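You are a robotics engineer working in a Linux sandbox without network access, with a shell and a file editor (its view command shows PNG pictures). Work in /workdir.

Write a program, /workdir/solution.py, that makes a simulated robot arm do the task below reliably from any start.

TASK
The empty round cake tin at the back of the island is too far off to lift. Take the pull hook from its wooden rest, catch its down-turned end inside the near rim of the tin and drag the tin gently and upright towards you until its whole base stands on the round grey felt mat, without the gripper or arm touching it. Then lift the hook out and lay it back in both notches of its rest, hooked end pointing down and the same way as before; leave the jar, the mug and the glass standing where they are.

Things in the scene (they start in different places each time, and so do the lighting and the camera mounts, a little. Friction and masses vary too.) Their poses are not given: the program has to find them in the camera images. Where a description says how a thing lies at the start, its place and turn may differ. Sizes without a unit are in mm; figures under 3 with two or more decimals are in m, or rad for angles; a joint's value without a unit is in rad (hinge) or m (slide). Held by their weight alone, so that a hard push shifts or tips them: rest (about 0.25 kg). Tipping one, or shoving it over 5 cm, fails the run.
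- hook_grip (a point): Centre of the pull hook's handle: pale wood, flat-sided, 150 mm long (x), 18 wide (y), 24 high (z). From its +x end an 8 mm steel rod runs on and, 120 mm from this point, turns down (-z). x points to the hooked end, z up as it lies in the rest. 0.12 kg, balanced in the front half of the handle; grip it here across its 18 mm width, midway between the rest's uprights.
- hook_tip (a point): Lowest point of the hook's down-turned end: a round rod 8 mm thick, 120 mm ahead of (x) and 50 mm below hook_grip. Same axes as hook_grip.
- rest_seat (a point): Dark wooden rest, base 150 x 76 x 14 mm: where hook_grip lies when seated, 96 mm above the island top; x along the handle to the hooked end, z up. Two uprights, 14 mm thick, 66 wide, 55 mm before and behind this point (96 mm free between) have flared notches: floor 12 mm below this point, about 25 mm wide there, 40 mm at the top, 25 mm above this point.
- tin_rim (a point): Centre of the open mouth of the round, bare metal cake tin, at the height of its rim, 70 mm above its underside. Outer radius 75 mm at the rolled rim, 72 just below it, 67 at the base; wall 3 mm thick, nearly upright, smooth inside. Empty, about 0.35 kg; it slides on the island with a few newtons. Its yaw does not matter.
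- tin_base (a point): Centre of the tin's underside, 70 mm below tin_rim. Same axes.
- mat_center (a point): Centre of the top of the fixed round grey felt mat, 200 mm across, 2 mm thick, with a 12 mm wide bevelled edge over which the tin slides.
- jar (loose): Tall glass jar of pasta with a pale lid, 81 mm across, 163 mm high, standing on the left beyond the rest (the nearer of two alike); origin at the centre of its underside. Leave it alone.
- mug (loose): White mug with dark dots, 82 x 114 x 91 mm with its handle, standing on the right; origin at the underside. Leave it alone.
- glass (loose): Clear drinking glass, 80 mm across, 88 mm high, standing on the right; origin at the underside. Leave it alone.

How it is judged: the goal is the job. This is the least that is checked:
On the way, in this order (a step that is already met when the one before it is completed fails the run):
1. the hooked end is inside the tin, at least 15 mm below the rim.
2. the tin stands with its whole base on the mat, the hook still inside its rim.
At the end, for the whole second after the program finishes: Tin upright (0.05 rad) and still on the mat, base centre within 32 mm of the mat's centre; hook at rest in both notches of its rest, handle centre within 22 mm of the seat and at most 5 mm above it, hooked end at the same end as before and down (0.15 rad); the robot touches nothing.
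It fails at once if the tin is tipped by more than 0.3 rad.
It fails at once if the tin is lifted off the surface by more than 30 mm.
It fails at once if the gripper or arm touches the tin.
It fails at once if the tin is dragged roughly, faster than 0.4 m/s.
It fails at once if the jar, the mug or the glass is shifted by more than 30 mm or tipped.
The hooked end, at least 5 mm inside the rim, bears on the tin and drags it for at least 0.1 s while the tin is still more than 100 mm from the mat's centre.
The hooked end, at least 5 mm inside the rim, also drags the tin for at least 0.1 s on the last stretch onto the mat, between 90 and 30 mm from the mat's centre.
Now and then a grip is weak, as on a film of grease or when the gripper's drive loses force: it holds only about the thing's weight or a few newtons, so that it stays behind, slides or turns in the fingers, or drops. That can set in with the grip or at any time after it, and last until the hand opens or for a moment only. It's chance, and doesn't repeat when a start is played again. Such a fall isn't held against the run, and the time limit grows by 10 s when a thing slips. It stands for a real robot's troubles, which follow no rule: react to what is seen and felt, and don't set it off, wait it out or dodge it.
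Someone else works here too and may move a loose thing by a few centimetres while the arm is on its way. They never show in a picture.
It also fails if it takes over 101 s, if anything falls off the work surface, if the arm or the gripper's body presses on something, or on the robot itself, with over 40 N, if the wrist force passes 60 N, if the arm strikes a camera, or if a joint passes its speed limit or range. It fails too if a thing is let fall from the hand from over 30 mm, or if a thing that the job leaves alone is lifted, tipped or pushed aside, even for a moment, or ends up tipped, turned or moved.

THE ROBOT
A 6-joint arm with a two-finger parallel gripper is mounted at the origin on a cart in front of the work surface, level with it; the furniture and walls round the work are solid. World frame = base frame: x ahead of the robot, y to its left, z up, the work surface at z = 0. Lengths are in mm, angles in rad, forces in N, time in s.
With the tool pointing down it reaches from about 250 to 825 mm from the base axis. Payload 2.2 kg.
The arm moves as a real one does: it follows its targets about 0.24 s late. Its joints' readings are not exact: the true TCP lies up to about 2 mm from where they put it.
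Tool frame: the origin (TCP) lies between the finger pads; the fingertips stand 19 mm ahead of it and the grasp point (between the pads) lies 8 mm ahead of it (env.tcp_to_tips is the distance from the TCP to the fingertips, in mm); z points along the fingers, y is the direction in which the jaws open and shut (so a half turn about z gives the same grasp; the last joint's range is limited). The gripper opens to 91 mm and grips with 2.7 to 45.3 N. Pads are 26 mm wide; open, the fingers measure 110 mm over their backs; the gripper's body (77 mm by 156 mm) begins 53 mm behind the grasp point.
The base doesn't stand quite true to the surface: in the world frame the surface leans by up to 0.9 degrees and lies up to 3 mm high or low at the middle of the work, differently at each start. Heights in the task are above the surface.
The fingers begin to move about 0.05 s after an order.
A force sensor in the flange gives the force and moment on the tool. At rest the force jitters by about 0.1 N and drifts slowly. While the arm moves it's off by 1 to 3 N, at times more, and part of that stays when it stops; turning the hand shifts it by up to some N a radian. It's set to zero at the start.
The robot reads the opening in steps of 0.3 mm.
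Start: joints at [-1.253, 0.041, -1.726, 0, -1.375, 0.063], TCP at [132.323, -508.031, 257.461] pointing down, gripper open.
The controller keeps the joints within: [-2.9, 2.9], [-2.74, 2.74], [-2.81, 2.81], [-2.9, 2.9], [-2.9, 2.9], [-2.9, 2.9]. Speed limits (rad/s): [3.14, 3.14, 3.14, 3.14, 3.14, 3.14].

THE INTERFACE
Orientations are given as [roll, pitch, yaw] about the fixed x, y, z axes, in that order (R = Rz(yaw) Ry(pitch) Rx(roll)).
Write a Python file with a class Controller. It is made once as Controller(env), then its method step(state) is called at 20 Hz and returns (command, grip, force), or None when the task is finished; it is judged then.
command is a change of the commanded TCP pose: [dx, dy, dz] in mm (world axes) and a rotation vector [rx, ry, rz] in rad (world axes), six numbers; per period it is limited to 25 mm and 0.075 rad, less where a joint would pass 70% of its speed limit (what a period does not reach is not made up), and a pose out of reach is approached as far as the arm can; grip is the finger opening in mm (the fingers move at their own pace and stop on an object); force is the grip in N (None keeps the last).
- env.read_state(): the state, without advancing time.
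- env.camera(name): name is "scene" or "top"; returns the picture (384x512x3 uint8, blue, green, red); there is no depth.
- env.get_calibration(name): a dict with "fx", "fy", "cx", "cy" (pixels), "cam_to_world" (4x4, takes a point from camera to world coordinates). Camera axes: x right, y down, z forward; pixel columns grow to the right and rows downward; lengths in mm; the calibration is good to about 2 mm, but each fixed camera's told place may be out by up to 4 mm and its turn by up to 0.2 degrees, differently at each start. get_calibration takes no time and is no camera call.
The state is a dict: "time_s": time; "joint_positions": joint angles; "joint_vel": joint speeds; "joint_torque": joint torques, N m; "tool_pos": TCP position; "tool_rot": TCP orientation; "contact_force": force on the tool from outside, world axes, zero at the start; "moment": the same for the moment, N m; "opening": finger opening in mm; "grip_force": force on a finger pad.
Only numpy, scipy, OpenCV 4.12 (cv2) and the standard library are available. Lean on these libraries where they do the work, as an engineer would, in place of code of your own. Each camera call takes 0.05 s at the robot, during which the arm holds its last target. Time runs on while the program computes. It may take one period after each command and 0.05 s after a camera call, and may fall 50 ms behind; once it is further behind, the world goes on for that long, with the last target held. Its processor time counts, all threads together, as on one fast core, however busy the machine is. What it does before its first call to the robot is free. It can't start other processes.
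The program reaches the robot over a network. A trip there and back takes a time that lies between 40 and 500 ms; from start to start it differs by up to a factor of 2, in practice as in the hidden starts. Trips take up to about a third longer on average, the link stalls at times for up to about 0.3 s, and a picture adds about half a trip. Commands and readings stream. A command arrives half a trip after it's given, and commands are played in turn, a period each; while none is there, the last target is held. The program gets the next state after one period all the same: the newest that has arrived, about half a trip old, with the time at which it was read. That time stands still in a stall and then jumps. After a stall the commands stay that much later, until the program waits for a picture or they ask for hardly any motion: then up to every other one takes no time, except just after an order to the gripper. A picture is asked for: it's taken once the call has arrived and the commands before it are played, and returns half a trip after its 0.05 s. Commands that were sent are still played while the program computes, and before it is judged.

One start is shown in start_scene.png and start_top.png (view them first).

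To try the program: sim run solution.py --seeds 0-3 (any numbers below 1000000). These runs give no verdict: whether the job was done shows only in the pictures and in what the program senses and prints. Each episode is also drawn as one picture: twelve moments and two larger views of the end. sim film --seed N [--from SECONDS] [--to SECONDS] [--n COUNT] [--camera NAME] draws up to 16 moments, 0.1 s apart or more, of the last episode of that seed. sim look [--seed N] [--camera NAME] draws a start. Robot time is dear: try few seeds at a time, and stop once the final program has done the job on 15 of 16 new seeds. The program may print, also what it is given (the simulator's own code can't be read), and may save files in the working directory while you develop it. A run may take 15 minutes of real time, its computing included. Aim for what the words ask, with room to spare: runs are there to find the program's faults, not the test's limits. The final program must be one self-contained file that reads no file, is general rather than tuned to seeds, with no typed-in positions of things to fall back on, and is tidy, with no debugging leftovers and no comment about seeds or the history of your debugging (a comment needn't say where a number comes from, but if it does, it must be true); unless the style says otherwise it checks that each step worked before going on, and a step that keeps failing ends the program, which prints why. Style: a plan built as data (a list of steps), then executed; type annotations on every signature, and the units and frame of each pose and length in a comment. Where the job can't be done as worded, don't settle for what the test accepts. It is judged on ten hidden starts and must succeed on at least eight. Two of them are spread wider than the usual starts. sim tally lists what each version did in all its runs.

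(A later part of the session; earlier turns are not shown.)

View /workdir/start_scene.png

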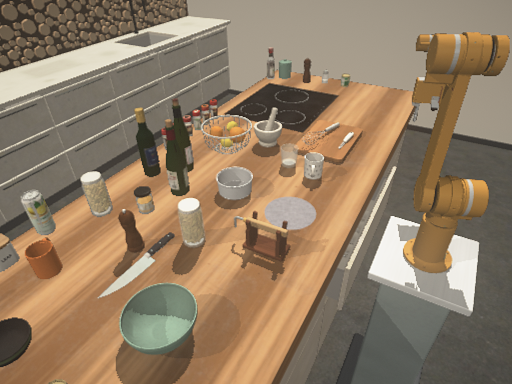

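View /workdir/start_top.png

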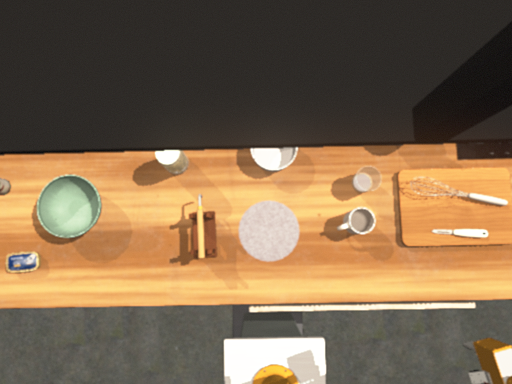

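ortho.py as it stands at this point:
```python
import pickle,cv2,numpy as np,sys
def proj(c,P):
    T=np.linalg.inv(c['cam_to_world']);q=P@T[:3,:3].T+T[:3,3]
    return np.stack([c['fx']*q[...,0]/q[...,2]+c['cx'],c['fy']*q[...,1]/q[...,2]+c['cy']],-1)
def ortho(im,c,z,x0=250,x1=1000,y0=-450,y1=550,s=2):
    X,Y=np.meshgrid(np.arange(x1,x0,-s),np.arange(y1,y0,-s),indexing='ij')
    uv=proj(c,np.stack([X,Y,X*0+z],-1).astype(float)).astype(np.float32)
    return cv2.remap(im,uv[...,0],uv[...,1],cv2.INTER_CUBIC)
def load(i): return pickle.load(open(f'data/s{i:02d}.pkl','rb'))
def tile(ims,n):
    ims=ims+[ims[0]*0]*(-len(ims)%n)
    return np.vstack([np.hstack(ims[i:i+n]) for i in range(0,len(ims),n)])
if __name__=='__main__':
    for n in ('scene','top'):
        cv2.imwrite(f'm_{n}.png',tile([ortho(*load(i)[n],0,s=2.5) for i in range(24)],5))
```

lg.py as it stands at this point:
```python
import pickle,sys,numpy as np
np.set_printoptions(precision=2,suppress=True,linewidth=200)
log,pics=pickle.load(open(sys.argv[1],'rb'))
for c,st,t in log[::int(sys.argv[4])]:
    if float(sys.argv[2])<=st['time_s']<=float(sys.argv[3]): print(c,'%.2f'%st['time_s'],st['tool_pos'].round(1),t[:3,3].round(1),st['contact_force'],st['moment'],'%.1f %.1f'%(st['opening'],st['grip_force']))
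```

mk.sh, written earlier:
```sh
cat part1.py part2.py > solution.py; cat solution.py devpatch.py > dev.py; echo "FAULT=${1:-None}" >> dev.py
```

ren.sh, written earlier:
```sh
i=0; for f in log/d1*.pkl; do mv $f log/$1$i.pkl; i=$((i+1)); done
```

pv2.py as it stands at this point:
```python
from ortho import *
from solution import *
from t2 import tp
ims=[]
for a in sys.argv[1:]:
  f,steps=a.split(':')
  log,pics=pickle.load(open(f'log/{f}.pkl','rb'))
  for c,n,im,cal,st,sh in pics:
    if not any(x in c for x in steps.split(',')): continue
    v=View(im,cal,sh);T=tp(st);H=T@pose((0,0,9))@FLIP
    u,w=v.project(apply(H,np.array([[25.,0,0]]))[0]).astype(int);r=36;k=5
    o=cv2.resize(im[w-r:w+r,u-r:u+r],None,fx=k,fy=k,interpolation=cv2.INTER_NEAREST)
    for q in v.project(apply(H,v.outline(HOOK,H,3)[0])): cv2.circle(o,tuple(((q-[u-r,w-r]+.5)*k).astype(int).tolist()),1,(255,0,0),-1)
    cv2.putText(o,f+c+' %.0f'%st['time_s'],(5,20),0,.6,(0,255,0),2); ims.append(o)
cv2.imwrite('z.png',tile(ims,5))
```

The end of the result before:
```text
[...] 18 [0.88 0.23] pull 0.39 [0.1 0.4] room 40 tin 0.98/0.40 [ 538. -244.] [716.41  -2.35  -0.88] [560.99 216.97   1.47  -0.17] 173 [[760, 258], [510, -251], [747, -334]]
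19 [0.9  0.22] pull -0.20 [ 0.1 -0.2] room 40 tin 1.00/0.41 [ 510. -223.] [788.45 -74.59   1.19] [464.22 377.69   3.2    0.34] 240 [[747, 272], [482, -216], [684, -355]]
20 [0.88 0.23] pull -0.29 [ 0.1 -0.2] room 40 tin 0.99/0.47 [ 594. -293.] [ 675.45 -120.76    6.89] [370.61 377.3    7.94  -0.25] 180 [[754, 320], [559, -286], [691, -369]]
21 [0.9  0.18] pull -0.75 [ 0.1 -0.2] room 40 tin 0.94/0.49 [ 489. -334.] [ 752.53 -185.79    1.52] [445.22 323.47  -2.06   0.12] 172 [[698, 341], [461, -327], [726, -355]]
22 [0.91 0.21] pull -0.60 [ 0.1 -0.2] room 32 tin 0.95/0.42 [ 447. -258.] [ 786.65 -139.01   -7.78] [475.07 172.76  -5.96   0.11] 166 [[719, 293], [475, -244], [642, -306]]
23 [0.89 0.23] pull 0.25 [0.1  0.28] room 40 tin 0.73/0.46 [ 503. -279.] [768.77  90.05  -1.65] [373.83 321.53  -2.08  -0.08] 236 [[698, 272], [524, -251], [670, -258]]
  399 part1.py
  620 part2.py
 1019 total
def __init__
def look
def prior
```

```bash
cd /workdir; F='grep -v -e "track rest" -e "plate" -e "  mat " -e "  rest "'
sh mk.sh "('go to the tin',21,3,8)"; sim run dev.py --seeds 3 | eval $F; sh ren.sh i
sh mk.sh "('unhook',30,3,8)"; sim run dev.py --seeds 8 | eval $F; sh ren.sh j
sh mk.sh "('go to the rest',24,3,8)"; sim run dev.py --seeds 14 | eval $F; sh ren.sh k
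sh mk.sh "('drag the tin',50,1.0,2)"; sim run dev.py --seeds 23 | eval $F; sh ren.sh l
```

```text
seed 3: stopped at 101.01 s: out of time (101.01 s, 11.93 s of it while the program computed)
  peaks (forces smoothed over 0.04 s; joint_speed as a share of its limit): {'wrist_N': 1.66, 'joint_speed': 0.52}; upsets: ['tin was moved 25 mm at 16.9 s']
  printed:
    0.0 survey
           tin 0.87 [ 781. -126.    0.    0.]
           hook 48.59 [382.45 350.45  91.74   0.     0.    -0.09]
    2.0 go to the hook
           hook 51.11 [381.29 352.78  97.31   0.     0.    -0.09]
    6.8 grip the handle
    11.7 lift the hook
           held [ 0.66 -0.   -0.24  0.    0.    0.  ] 32.3
    12.8 go to the tin
       FAULT 15.2917
    16.4 s, 'go to the tin' failed: the hook fell out of the fingers.
    16.4 find the hook
           track tin 65 [ 764.52 -101.45    3.27    0.  ] [-13.18  21.6    0.     0.  ] 1.32
           hook 24.42 [523.62 320.41  26.8   -0.33  -0.11  -0.4 ]
    19.4 go to the hook
    25.8 grip the handle
    29.8 lift the hook
           held [-1.96  0.88 -3.27  0.    0.01  0.  ] 17.8
    31.0 go to the rest
           held [ -3.82   5.04 -18.79  -0.     0.01   0.  ] 13.9
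           held [-1.81  0.81  3.03  0.    0.27 -0.07] 12.9
           held [-1.71  4.46  0.   -0.    0.    0.24] 23.5
           held [-2.48 -6.24  0.   -0.    0.   -0.27] 1.7
           held [-16.43  10.86  40.52  -0.     0.26  -0.07] 4.5
           held [-1.51  1.39 -5.2   0.   -0.28 -0.07] 2.4
           hook 23.48 [-9.71 -0.   11.46  1.56 -0.19  0.19]
    35.1 lay the hook
    43.2 check the result
           seated score 43.3
    46.6 s, 'check the result' failed: the hook is not seen to lie in its rest.
    46.6 find the hook
           track tin 65 [ 764.59 -101.55    3.27    0.  ] [ 0.07 -0.1   0.    0.  ] 1.32
           hook 18.15 [474.8  238.59 150.17  -0.4    0.42   1.27]
    51.1 go to the hook
    57.5 grip the handle
    62.5 s, 'grip the handle' failed: the fingers closed to 1 mm with 0 N.
    62.5 find the hook
           track tin 65 [ 764.53 -101.63    3.27    0.  ] [-0.05 -0.07  0.    0.  ] 1.32
           hook 19.71 [ 280.36 -145.84   36.19    0.3    -0.33    2.02]
    65.9 go to the hook
    73.4 grip the handle
    79.3 s, 'grip the handle' failed: the fingers closed to 2 mm with 0 N.
    79.3 find the hook
           track tin 65 [ 764.47 -101.86    3.27    0.  ] [-0.07 -0.23  0.    0.  ] 1.32
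           hook 21.37 [ 269.07 -239.61   14.87   -1.76    2.48   -0.11]
    85.5 go to the hook
    91.5 grip the handle
    97.5 s, 'grip the handle' failed: the fingers closed to 1 mm with 0 N.
    97.5 find the hook
seed 3 drawn, picture: /workdir/pics/film_42_3.png
1 run
seed 8: ran (37.59 s, 3.29 s of it while the program computed)
  peaks (forces smoothed over 0.04 s; joint_speed as a share of its limit): {'wrist_N': 14.47, 'joint_speed': 0.31}; upsets: ['tin was moved 16 mm at 18.0 s']
  printed:
    0.0 survey
           tin 0.98 [795. -49.   0.   0.]
           hook 33.94 [428.71 181.34  99.9    0.     0.    -0.22]
    2.0 go to the hook
           hook 35.32 [426.02 181.71 101.02   0.     0.    -0.22]
    6.2 grip the handle
    10.8 lift the hook
           held [-0.54  0.   -0.79 -0.    0.    0.  ] 21.6
    12.0 go to the tin
           track tin 65 [791.26 -45.85   1.89   0.  ] [-0.48  0.17  0.    0.  ] 1.37
           held [-1.93  0.   -1.06 -0.   -0.    0.  ] 5.5
    16.2 hook in
           track tin 65 [800.13 -32.68   1.89   0.  ] [ 8.87 13.16  0.    0.  ] 0.86
           track tin 157.10365167105556 [800.02 -32.75   1.89   0.  ] [100.86 -68.49   0.     0.  ] 0.86
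    18.7 drag the tin
           track tin 65 [609.27 118.24   1.89   0.  ] [2.21 0.91 0.   0.  ] 1.02
    24.3 unhook
    26.4 go to the rest
           held [ 0.29  0.   -1.64  0.    0.02 -0.  ] 16.8
           hook 16.82 [ 0.29 -0.    8.64  3.14  0.    0.03]
           track tin 65 [609.47 118.08   1.89   0.  ] [ 0.2  -0.16  0.    0.  ] 1.86
    29.1 lay the hook
    34.0 check the result
           track tin 65 [602.93 121.36   1.89   0.  ] [-6.54  3.28  0.    0.  ] 1.87
           seated score 27.1
    final tin-mat [ 4.13 -4.03  0.  ] hook [ 4.67  2.62  0.    0.    0.   -0.04]
seed 8 drawn, picture: /workdir/pics/film_43_8.png
1 run
seed 14: ran (38.39 s, 4.94 s of it while the program computed)
  peaks (forces smoothed over 0.04 s; joint_speed as a share of its limit): {'wrist_N': 1.66, 'joint_speed': 0.25}
  printed:
    0.0 survey
           tin 0.93 [ 781. -140.    0.    0.]
           hook 49.07 [450.7  368.76  95.52   0.     0.     0.2 ]
    2.1 go to the hook
           hook 50.81 [454.12 362.13  94.84   0.     0.     0.2 ]
    7.0 grip the handle
    12.0 lift the hook
           held [ 0.37 -0.    3.29  0.    0.   -0.  ] 27.9
    13.2 go to the tin
           track tin 65 [ 783.47 -148.11    3.55    0.  ] [ 1.19 -1.13  0.    0.  ] 1.33
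           held [-0.83 -0.    5.95  0.   -0.02  0.  ] 12.0
    18.2 hook in
           track tin 65 [ 783.62 -148.12    3.55    0.  ] [ 0.15 -0.01  0.    0.  ] 1.06
    20.7 drag the tin
           track tin 65 [705.58  17.21   3.55   0.  ] [ 9.2  -0.72  0.    0.  ] 1.14
    25.3 unhook
    27.6 go to the rest
       FAULT 28.6667
    29.7 s, 'go to the rest' failed: the hook fell out of the fingers.
    29.7 find the hook
           track tin 65 [702.97  17.38   3.55   0.  ] [-2.61  0.16  0.    0.  ] 1.61
           hook 47.05 [496.33 322.95   7.88  -1.56  -0.21   0.19]
    33.4 go to the hook
    33.4 s, 'go to the hook' failed: there is no room for the fingers round the handle.
    33.4 go to the hook
    33.4 s, 'go to the hook' failed: there is no room for the fingers round the handle.
    33.4 go to the hook
    33.4 s, 'go to the hook' failed: there is no room for the fingers round the handle.
    33.4 go to the hook
    33.4 s, 'go to the hook' failed: there is no room for the fingers round the handle.
    Stopping: 'go to the hook' has failed 4 times.
    final tin-mat [-6.59  0.55  0.  ] hook [ 33.53 -46.82 -85.47  -1.57  -0.05   0.03]
seed 14 drawn, picture: /workdir/pics/film_44_14.png
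1 run
seed 23: ran (66.51 s, 6.37 s of it while the program computed)
  peaks (forces smoothed over 0.04 s; joint_speed as a share of its limit): {'wrist_N': 6.15, 'joint_speed': 0.37}; upsets: ['tin was moved 27 mm at 24.2 s']
  printed:
    0.0 survey
           tin 0.73 [767.  90.   0.   0.]
           hook 56.68 [373.83 321.53  94.08   0.     0.    -0.08]
    1.9 go to the hook
           hook 55.93 [375.66 321.69  95.29   0.     0.    -0.08]
    6.5 grip the handle
    14.5 s, 'grip the handle' failed: the fingers closed to 18 mm with 3 N.
    14.5 go to the hook
    15.8 grip the handle
    19.0 lift the hook
           held [ 0.08 -0.    1.63  0.    0.    0.  ] 35.1
    20.0 go to the tin
           track tin 65 [793.11 109.93   3.88   0.  ] [20.13 16.89  0.    0.  ] 0.85
           track tin 150.15290405179167 [792.9  110.06   3.88   0.  ] [105.07  39.14   0.     0.  ] 0.85
           held [-0.62  0.    3.04 -0.   -0.01  0.  ] 20.7
    24.9 hook in
           track tin 65 [793.14 108.98   3.88   0.  ] [ 0.02 -0.95  0.    0.  ] 0.75
           track tin 160.2169244470706 [793.39 108.55   3.88   0.  ] [95.49 29.18  0.    0.  ] 0.74
    28.1 drag the tin
       FAULT 31.1583
    31.7 s, 'drag the tin' failed: the hook fell out of the fingers.
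    31.7 find the hook
           track tin 65 [684.36  73.08   3.88   0.  ] [-108.78  -35.9     0.      0.  ] 1.55
           hook 54.51 [511.64  23.82  41.81   0.01  -0.38   0.26]
    34.6 go to the hook
    38.8 grip the handle
    42.8 lift the hook
           held [ 1.22 -0.   -1.2  -0.   -0.   -0.  ] 32.2
    43.8 go to the tin
           track tin 65 [689.41  73.31   3.88   0.  ] [5.06 0.23 0.   0.  ] 0.96
           track tin 105.8399050417056 [689.41  73.43   3.88   0.  ] [45.9  12.48  0.    0.  ] 0.96
           held [ 3.98  0.   -0.83  0.    0.05 -0.  ] 20.6
    47.7 hook in
           track tin 65 [688.72  73.46   3.88   0.  ] [-0.69  0.14  0.    0.  ] 0.95
           track tin 108.36854245091581 [688.58  73.4    3.88   0.  ] [42.54 12.34  0.    0.  ] 0.95
    50.4 drag the tin
           track tin 65 [605.98  47.28   3.88   0.  ] [ 3.3  -1.53  0.    0.  ] 2.21
    53.6 unhook
    55.6 go to the rest
           held [ 2.18 -0.   -3.33 -0.    0.02  0.  ] 33.9
           hook 33.86 [ 2.18  0.   10.33  3.14 -0.    0.03]
           track tin 65 [605.52  47.23   3.88   0.  ] [-0.46 -0.05  0.    0.  ] 1.77
    58.2 lay the hook
    63.0 check the result
           track tin 65 [605.53  47.31   3.88   0.  ] [0.01 0.07 0.   0.  ] 1.76
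           seated score 45.5
    final tin-mat [-2.85  1.51  0.  ] hook [3.74 0.3  0.   0.   0.   0.  ]
seed 23 drawn, picture: /workdir/pics/film_45_23.png
1 run
```

```bash
cd /workdir; cat > pv3.py <<'E'
from ortho import *
ims=[]
for a in sys.argv[1:]:
  f,steps,x,y=a.split(':')
  log,pics=pickle.load(open(f'log/{f}.pkl','rb'))
  for c,n,im,cal,st,sh in pics:
    if not any(s in c for s in steps.split(',')) or st['time_s']>55: continue
    u,w=proj(cal,np.array([float(x),float(y),70])).astype(int);r=52;k=3
    o=cv2.resize(im[w-r:w+r,u-r:u+r],None,fx=k,fy=k,interpolation=cv2.INTER_NEAREST)
    cv2.putText(o,f+c+' %.0f'%st['time_s'],(5,20),0,.6,(0,255,0),2); ims.append(o)
cv2.imwrite('z.png',tile(ims,6))
E
python3 pv3.py i0:find,lift,rest,check:440:340 k0:find:470:350 j0:rest,check:480:170; python3 lg.py log/j0.pkl 29 34.5 3
```

View /workdir/z.png

```text
go to the rest 29.01 [427.3 181.1 177. ] [426.  181.7 175. ] [ 9.05 -0.29 -1.03] [ 0.02  0.01 -0.11] 17.7 45.0
lay the hook 30.64 [426.1 181.4 175.8] [426.  181.7 169. ] [ 8.8  -0.59 -1.06] [ 0.02 -0.   -0.12] 17.7 45.0
lay the hook 30.78 [426.1 181.4 175.8] [426.  181.7 166.6] [ 8.84 -0.26 -1.14] [ 0.01  0.01 -0.11] 17.7 45.0
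lay the hook 30.93 [426.1 181.4 175.8] [426.  181.7 159.9] [ 8.9  -0.49 -1.19] [ 0.  -0.  -0.1] 17.7 45.0
lay the hook 31.11 [426.4 181.6 174.9] [426.  181.7 149.1] [ 8.61 -0.3  -0.63] [ 0.02  0.02 -0.11] 17.7 45.0
lay the hook 31.24 [426.3 181.5 172.8] [426.  181.7 136.9] [ 8.43 -0.38 -0.69] [ 0.02  0.01 -0.12] 17.7 45.0
lay the hook 31.39 [426.4 181.5 168.6] [426.  181.7 126.1] [ 9.17 -0.35 -0.78] [-0.    0.03 -0.11] 17.7 45.0
lay the hook 31.56 [426.3 181.5 160. ] [426.  181.7 119.3] [ 9.63 -0.48 -0.4 ] [ 0.02  0.   -0.11] 17.7 45.0
lay the hook 31.70 [426.2 181.5 150.1] [426.  181.7 117.7] [ 8.88 -0.02 -0.64] [ 0.04 -0.   -0.09] 17.7 45.0
lay the hook 31.83 [426.1 181.4 139.8] [426.  181.7 113.9] [ 8.67  0.25 -1.24] [ 0.02  0.01 -0.12] 17.7 45.0
lay the hook 31.97 [426.4 181.6 131. ] [426.  181.7 109.2] [6.61 0.79 5.52] [-0.02 -0.31 -0.09] 17.7 45.0
lay the hook 32.14 [426.3 181.3 122.6] [426.  181.7 108. ] [ 8.26 -0.08 -0.27] [ 0.02 -0.08 -0.09] 18.0 8.0
lay the hook 32.30 [426.1 181.2 118.6] [426.  181.7 108. ] [ 8.78 -0.67  0.35] [-0.01 -0.11 -0.12] 18.0 8.0
lay the hook 32.43 [426.5 181.4 116.1] [426.  181.7 108. ] [ 6.23 -1.61 15.55] [-0.18  0.4  -0.08] 18.0 8.0
lay the hook 32.61 [427.8 182.  112.9] [426.  181.7 108. ] [ 9.72 -0.02  1.23] [ 0.04 -0.02 -0.11] 18.0 8.0
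lay the hook 32.75 [426.3 181.3 109.6] [426.  181.7 108. ] [ 9.87 -0.87  1.88] [ 0.02 -0.11 -0.14] 18.0 8.0
lay the hook 32.90 [426.3 181.3 109.1] [426.  181.7 108. ] [ 8.8  -0.64  0.53] [ 0.03 -0.01 -0.11] 18.5 0.0
lay the hook 33.04 [425.7 181.  108.4] [426.  181.7 108. ] [ 8.63 -0.14  0.2 ] [ 0.03 -0.01 -0.11] 30.9 0.0
lay the hook 33.19 [425.7 181.  108.4] [426.  181.7 108.9] [8.82 0.03 0.17] [ 0.03 -0.01 -0.11] 43.0 0.0
lay the hook 33.33 [425.7 181.  108.4] [426.  181.7 121.2] [ 8.86 -0.09  0.18] [ 0.03 -0.02 -0.1 ] 43.8 0.0
lay the hook 33.51 [425.7 181.  108.4] [426.  181.7 143.8] [ 8.8  -0.14  0.28] [ 0.02 -0.   -0.1 ] 44.1 0.0
lay the hook 33.62 [425.8 181.1 108.4] [426.  181.7 168. ] [ 9.02 -0.22  0.29] [ 0.02 -0.02 -0.12] 44.1 0.0
lay the hook 33.80 [425.9 181.1 108.4] [426.  181.7 184.5] [ 9.28 -0.07 -0.37] [ 0.04 -0.07 -0.12] 44.1 0.0
check the result 33.95 [422.7 179.4 115.9] [426.  181.7 188.9] [ 8.66 -0.54 -1.06] [-0.01  0.01 -0.12] 44.1 0.0
check the result 34.10 [425.  180.6 138.4] [426.  181.7 198.5] [ 8.25 -1.6  -0.08] [ 0.02 -0.02 -0.11] 44.1 0.0
check the result 34.19 [426.  181.1 153. ] [426.  181.7 201.9] [ 8.67 -0.31 -0.47] [ 0.02 -0.03 -0.11] 44.1 0.0
check the result 34.41 [426.5 181.4 179.2] [426.  181.7 201.9] [ 9.09 -0.2  -0.04] [-0.   -0.02 -0.1 ] 44.1 0.0
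check the result 34.49 [426.4 181.3 184.5] [426.  181.7 201.9] [9.24 0.03 0.18] [ 0.01 -0.01 -0.11] 44.1 0.0
```

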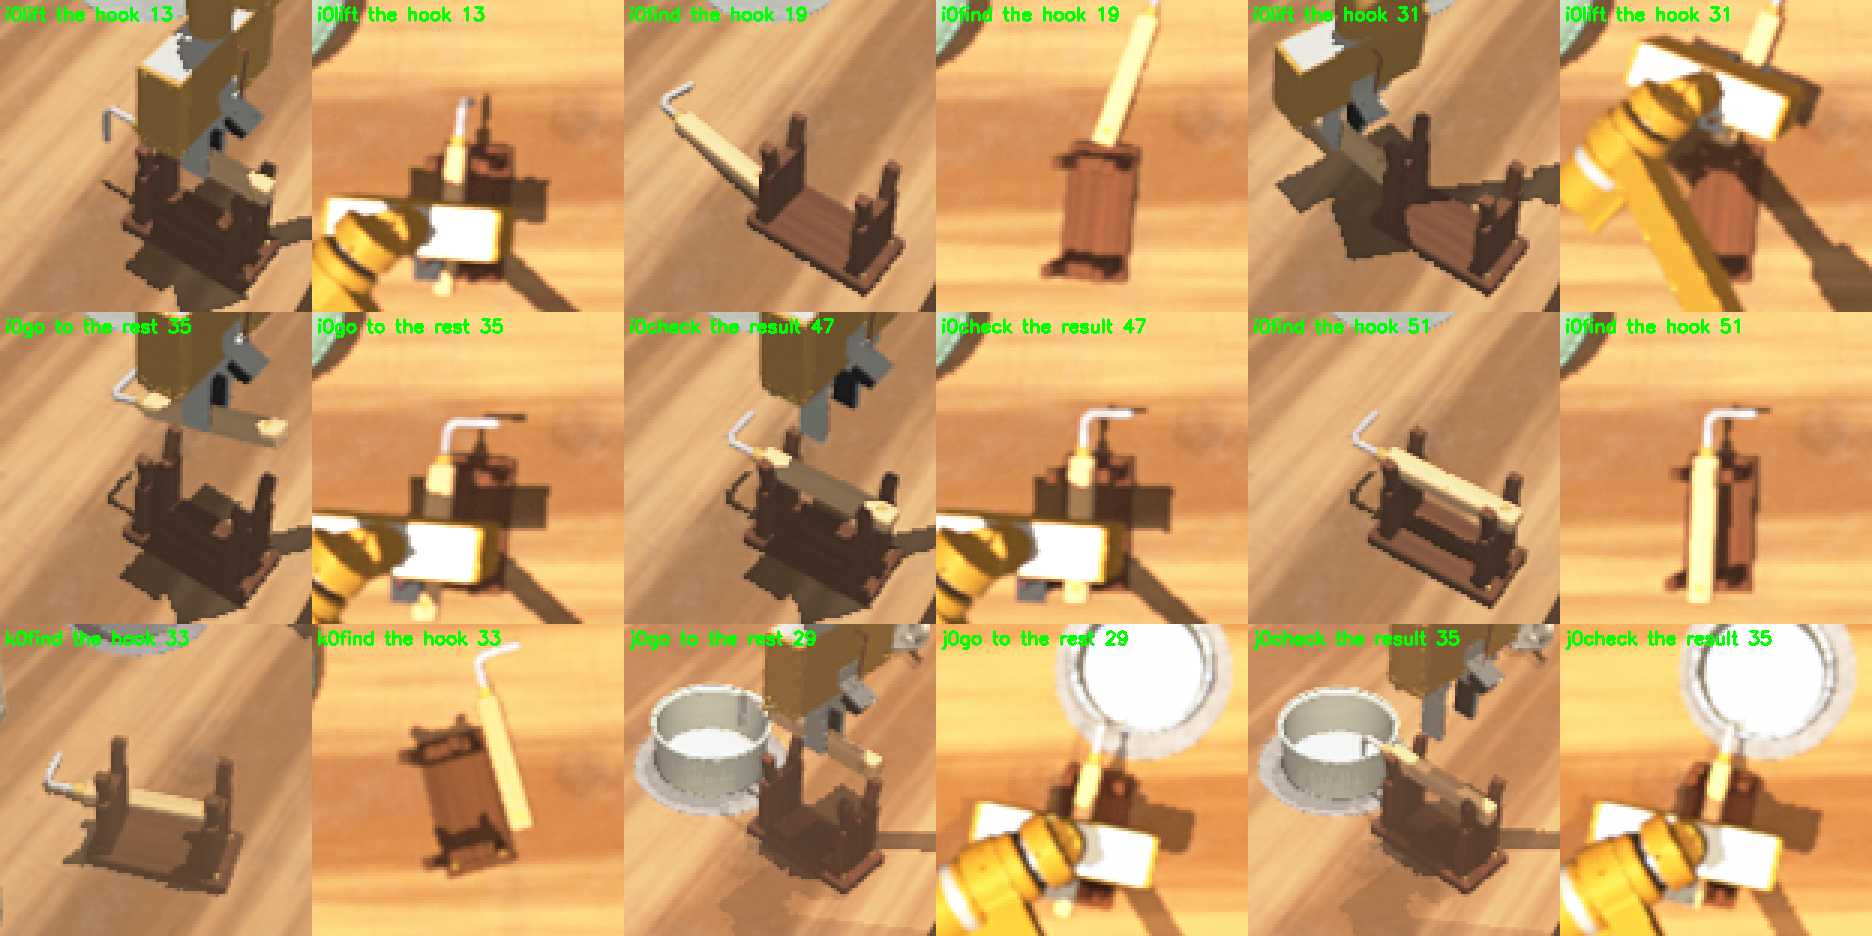

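```bash
cd /workdir; python3 - <<'E'
import pickle,numpy as np
from scipy.spatial.transform import Rotation as R
np.set_printoptions(precision=2,suppress=True,linewidth=200)
log,_=pickle.load(open('log/i0.pkl','rb'))
for c,st,t in log[::4]:
    if 37<st['time_s']<44.5: print('%.1f'%st['time_s'],st['tool_pos'],st['tool_rot'],st['joint_positions'],st['contact_force'],st['opening'].__round__(1))
E
sim film --seed 3 --from 40.5 --to 44.5 --n 8 --camera top
```

```text
37.3 [381.35 352.42 206.9 ] [ 3.14 -0.   -0.09] [ 0.81  0.06 -1.81 -0.   -1.27  0.9 ] [-2.33  0.08 -1.15] 23.5
37.5 [381.36 352.43 206.9 ] [ 3.14 -0.   -0.09] [ 0.81  0.06 -1.81 -0.   -1.27  0.9 ] [-2.09  0.13 -1.22] 23.5
37.7 [380.41 352.3  206.83] [-3.14  0.   -0.09] [ 0.81  0.06 -1.81  0.   -1.27  0.9 ] [-1.78  0.19 -1.13] 23.5
37.9 [379.57 353.24 206.19] [-3.12 -0.   -0.09] [ 0.8   0.04 -1.83  0.02 -1.25  0.89] [-2.09  0.9  -1.45] 23.5
38.1 [380.68 351.93 204.12] [-3.02 -0.01 -0.11] [ 0.77 -0.01 -1.88  0.08 -1.18  0.85] [-2.26  0.38 -1.07] 23.5
38.3 [380.87 350.83 201.68] [-2.91 -0.01 -0.13] [ 0.73 -0.06 -1.94  0.16 -1.09  0.79] [-2.56  1.18 -0.63] 23.5
38.5 [380.54 349.29 197.35] [-2.71 -0.01 -0.16] [ 0.65 -0.15 -2.05  0.35 -0.94  0.64] [-2.01 -0.5   0.43] 23.5
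38.7 [380.01 347.52 192.58] [-2.49 -0.   -0.2 ] [ 0.54 -0.21 -2.16  0.65 -0.83  0.38] [-3.01 -0.11 -0.68] 23.5
39.0 [380.32 345.15 187.97] [-2.29  0.01 -0.24] [ 0.43 -0.24 -2.26  0.99 -0.79  0.07] [-3.27 -0.35  0.53] 23.5
39.1 [383.91 342.62 187.58] [-2.15  0.01 -0.27] [ 0.36 -0.24 -2.31  1.22 -0.8  -0.16] [-2.4  -0.11  0.29] 23.5
39.3 [385.72 340.84 186.36] [-2.06  0.01 -0.3 ] [ 0.31 -0.22 -2.35  1.39 -0.84 -0.32] [-2.11 -0.07 -0.06] 23.5
39.5 [387.64 339.4  185.91] [-2.    0.02 -0.31] [ 0.27 -0.2  -2.37  1.49 -0.87 -0.43] [-2.88 -0.42  0.45] 23.5
39.7 [387.67 339.53 185.07] [-1.99  0.02 -0.31] [ 0.27 -0.19 -2.37  1.51 -0.88 -0.44] [-2.73 -0.84  0.38] 23.5
39.9 [387.56 339.5  184.33] [-1.99  0.02 -0.31] [ 0.27 -0.19 -2.38  1.51 -0.88 -0.45] [-2.7  -0.71  0.62] 23.5
40.1 [387.52 339.45 184.13] [-1.99  0.02 -0.31] [ 0.27 -0.19 -2.38  1.51 -0.88 -0.45] [-2.49 -0.93  0.34] 23.5
40.3 [387.53 339.44 183.95] [-1.99  0.02 -0.31] [ 0.27 -0.19 -2.38  1.52 -0.88 -0.45] [-2.5  -0.74  0.65] 23.5
40.5 [387.53 339.44 179.06] [-1.99  0.02 -0.31] [ 0.27 -0.17 -2.38  1.53 -0.88 -0.47] [-2.64 -0.72  0.49] 23.5
40.8 [387.54 339.45 172.67] [-1.99  0.02 -0.31] [ 0.26 -0.16 -2.38  1.54 -0.88 -0.49] [-2.58 -0.61  0.8 ] 23.5
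40.9 [387.59 339.5  163.6 ] [-1.99  0.02 -0.31] [ 0.26 -0.13 -2.38  1.56 -0.88 -0.53] [-1.83 -0.28  0.39] 23.5
41.1 [387.52 339.46 150.84] [-1.99  0.02 -0.31] [ 0.26 -0.09 -2.38  1.59 -0.89 -0.58] [-2.54 -0.85  0.72] 23.5
41.3 [387.48 339.4  134.32] [-1.99  0.02 -0.31] [ 0.25 -0.04 -2.38  1.63 -0.89 -0.64] [-2.15 -2.03  1.16] 23.5
41.5 [387.55 339.36 127.37] [-1.99  0.02 -0.31] [ 0.25 -0.02 -2.38  1.64 -0.9  -0.67] [-2.77 -0.58  0.46] 24.0
41.7 [387.48 339.44 122.71] [-1.99  0.02 -0.31] [ 0.25 -0.01 -2.38  1.66 -0.9  -0.69] [-2.72 -1.42  0.63] 24.0
42.0 [387.18 339.33 117.03] [-1.99  0.02 -0.31] [ 0.25  0.01 -2.38  1.67 -0.9  -0.71] [-2.29 -1.01  1.05] 24.0
42.1 [387.11 339.32 115.37] [-1.99  0.02 -0.31] [ 0.25  0.01 -2.38  1.67 -0.9  -0.72] [-2.26 -1.38  0.66] 24.0
42.3 [387.09 339.38 115.19] [-1.99  0.02 -0.31] [ 0.25  0.02 -2.38  1.67 -0.9  -0.72] [-1.99 -0.55  1.21] 30.9
42.5 [387.03 339.36 115.03] [-1.99  0.02 -0.31] [ 0.25  0.02 -2.38  1.67 -0.9  -0.72] [-2.11 -0.79  0.97] 43.6
42.7 [387.01 339.35 114.97] [-1.99  0.02 -0.31] [ 0.25  0.02 -2.38  1.67 -0.9  -0.72] [-1.97 -0.53  0.65] 44.1
42.9 [387.12 339.39 115.05] [-1.99  0.02 -0.31] [ 0.25  0.02 -2.38  1.67 -0.9  -0.72] [-2.28 -0.94  0.76] 44.1
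43.1 [387.78 335.43 117.29] [-1.98  0.03 -0.32] [ 0.23  0.01 -2.39  1.66 -0.91 -0.71] [-1.67 -0.39  0.82] 44.1
43.3 [381.22 316.56 126.52] [-1.98  0.02 -0.31] [ 0.19 -0.05 -2.42  1.6  -0.94 -0.67] [-2.59 -0.5   1.23] 44.1
43.5 [375.18 295.71 136.81] [-1.98  0.02 -0.31] [ 0.13 -0.11 -2.44  1.54 -0.98 -0.63] [-2.41 -0.92  1.11] 44.1
43.7 [368.87 275.9  145.71] [-1.98  0.02 -0.31] [ 0.08 -0.17 -2.47  1.48 -1.02 -0.59] [-2.86 -0.35  1.96] 44.1
43.9 [366.33 270.74 153.67] [-1.99  0.02 -0.31] [ 0.07 -0.21 -2.47  1.46 -1.03 -0.56] [-2.59 -0.83  0.93] 44.1
44.1 [364.94 269.05 169.43] [-1.99  0.03 -0.32] [ 0.07 -0.26 -2.47  1.42 -1.04 -0.49] [-2.03 -0.68  1.  ] 44.1
44.3 [362.63 267.74 187.85] [-1.99  0.03 -0.32] [ 0.07 -0.32 -2.47  1.38 -1.05 -0.41] [-2.46 -0.71  0.68] 44.1
picture: /workdir/pics/part_0_3.png
```

View /workdir/pics/part_0_3.png

```bash
cd /workdir; sim film --seed 3 --from 41.9 --to 43.5 --n 9 --camera scene; ls -t pics | head -2
```

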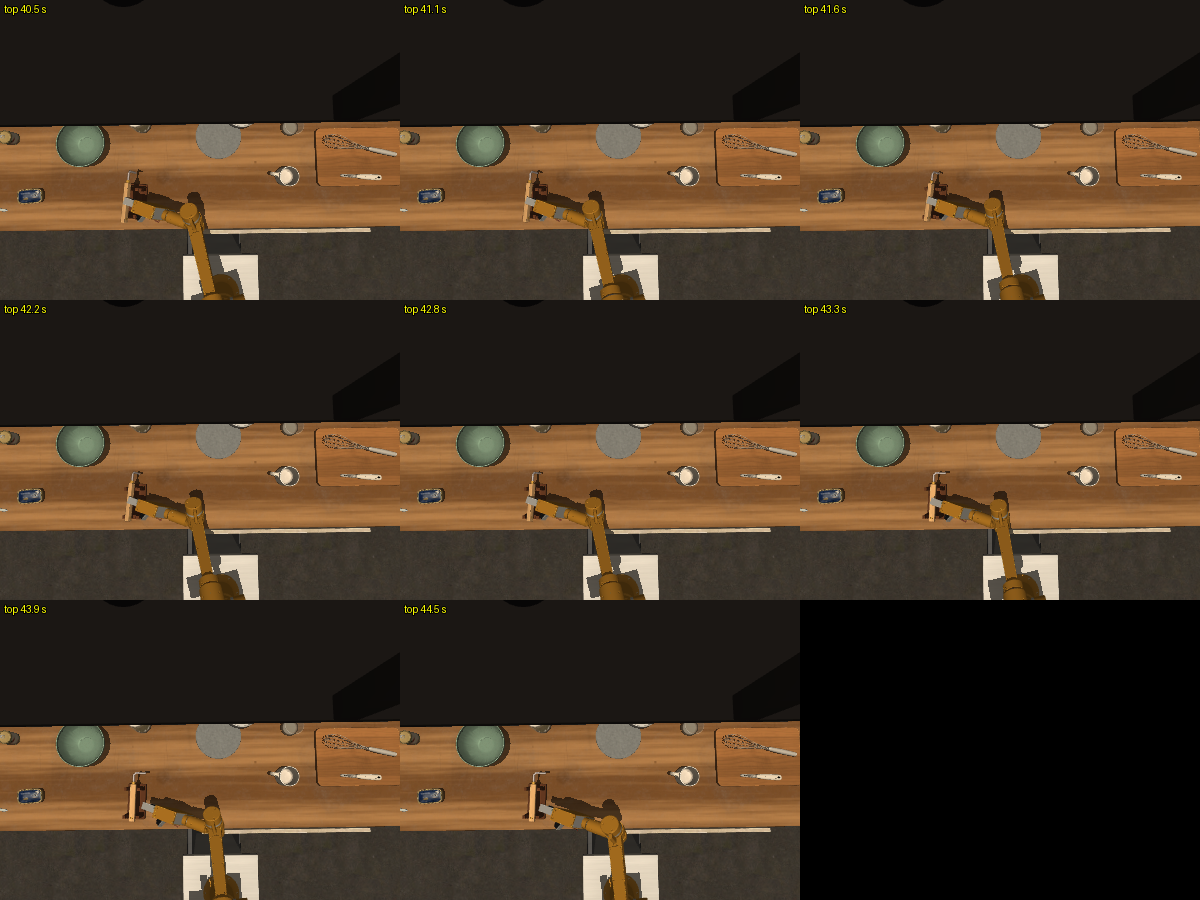

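```text
picture: /workdir/pics/part_1_3.png
part_1_3.png
part_0_3.png
```

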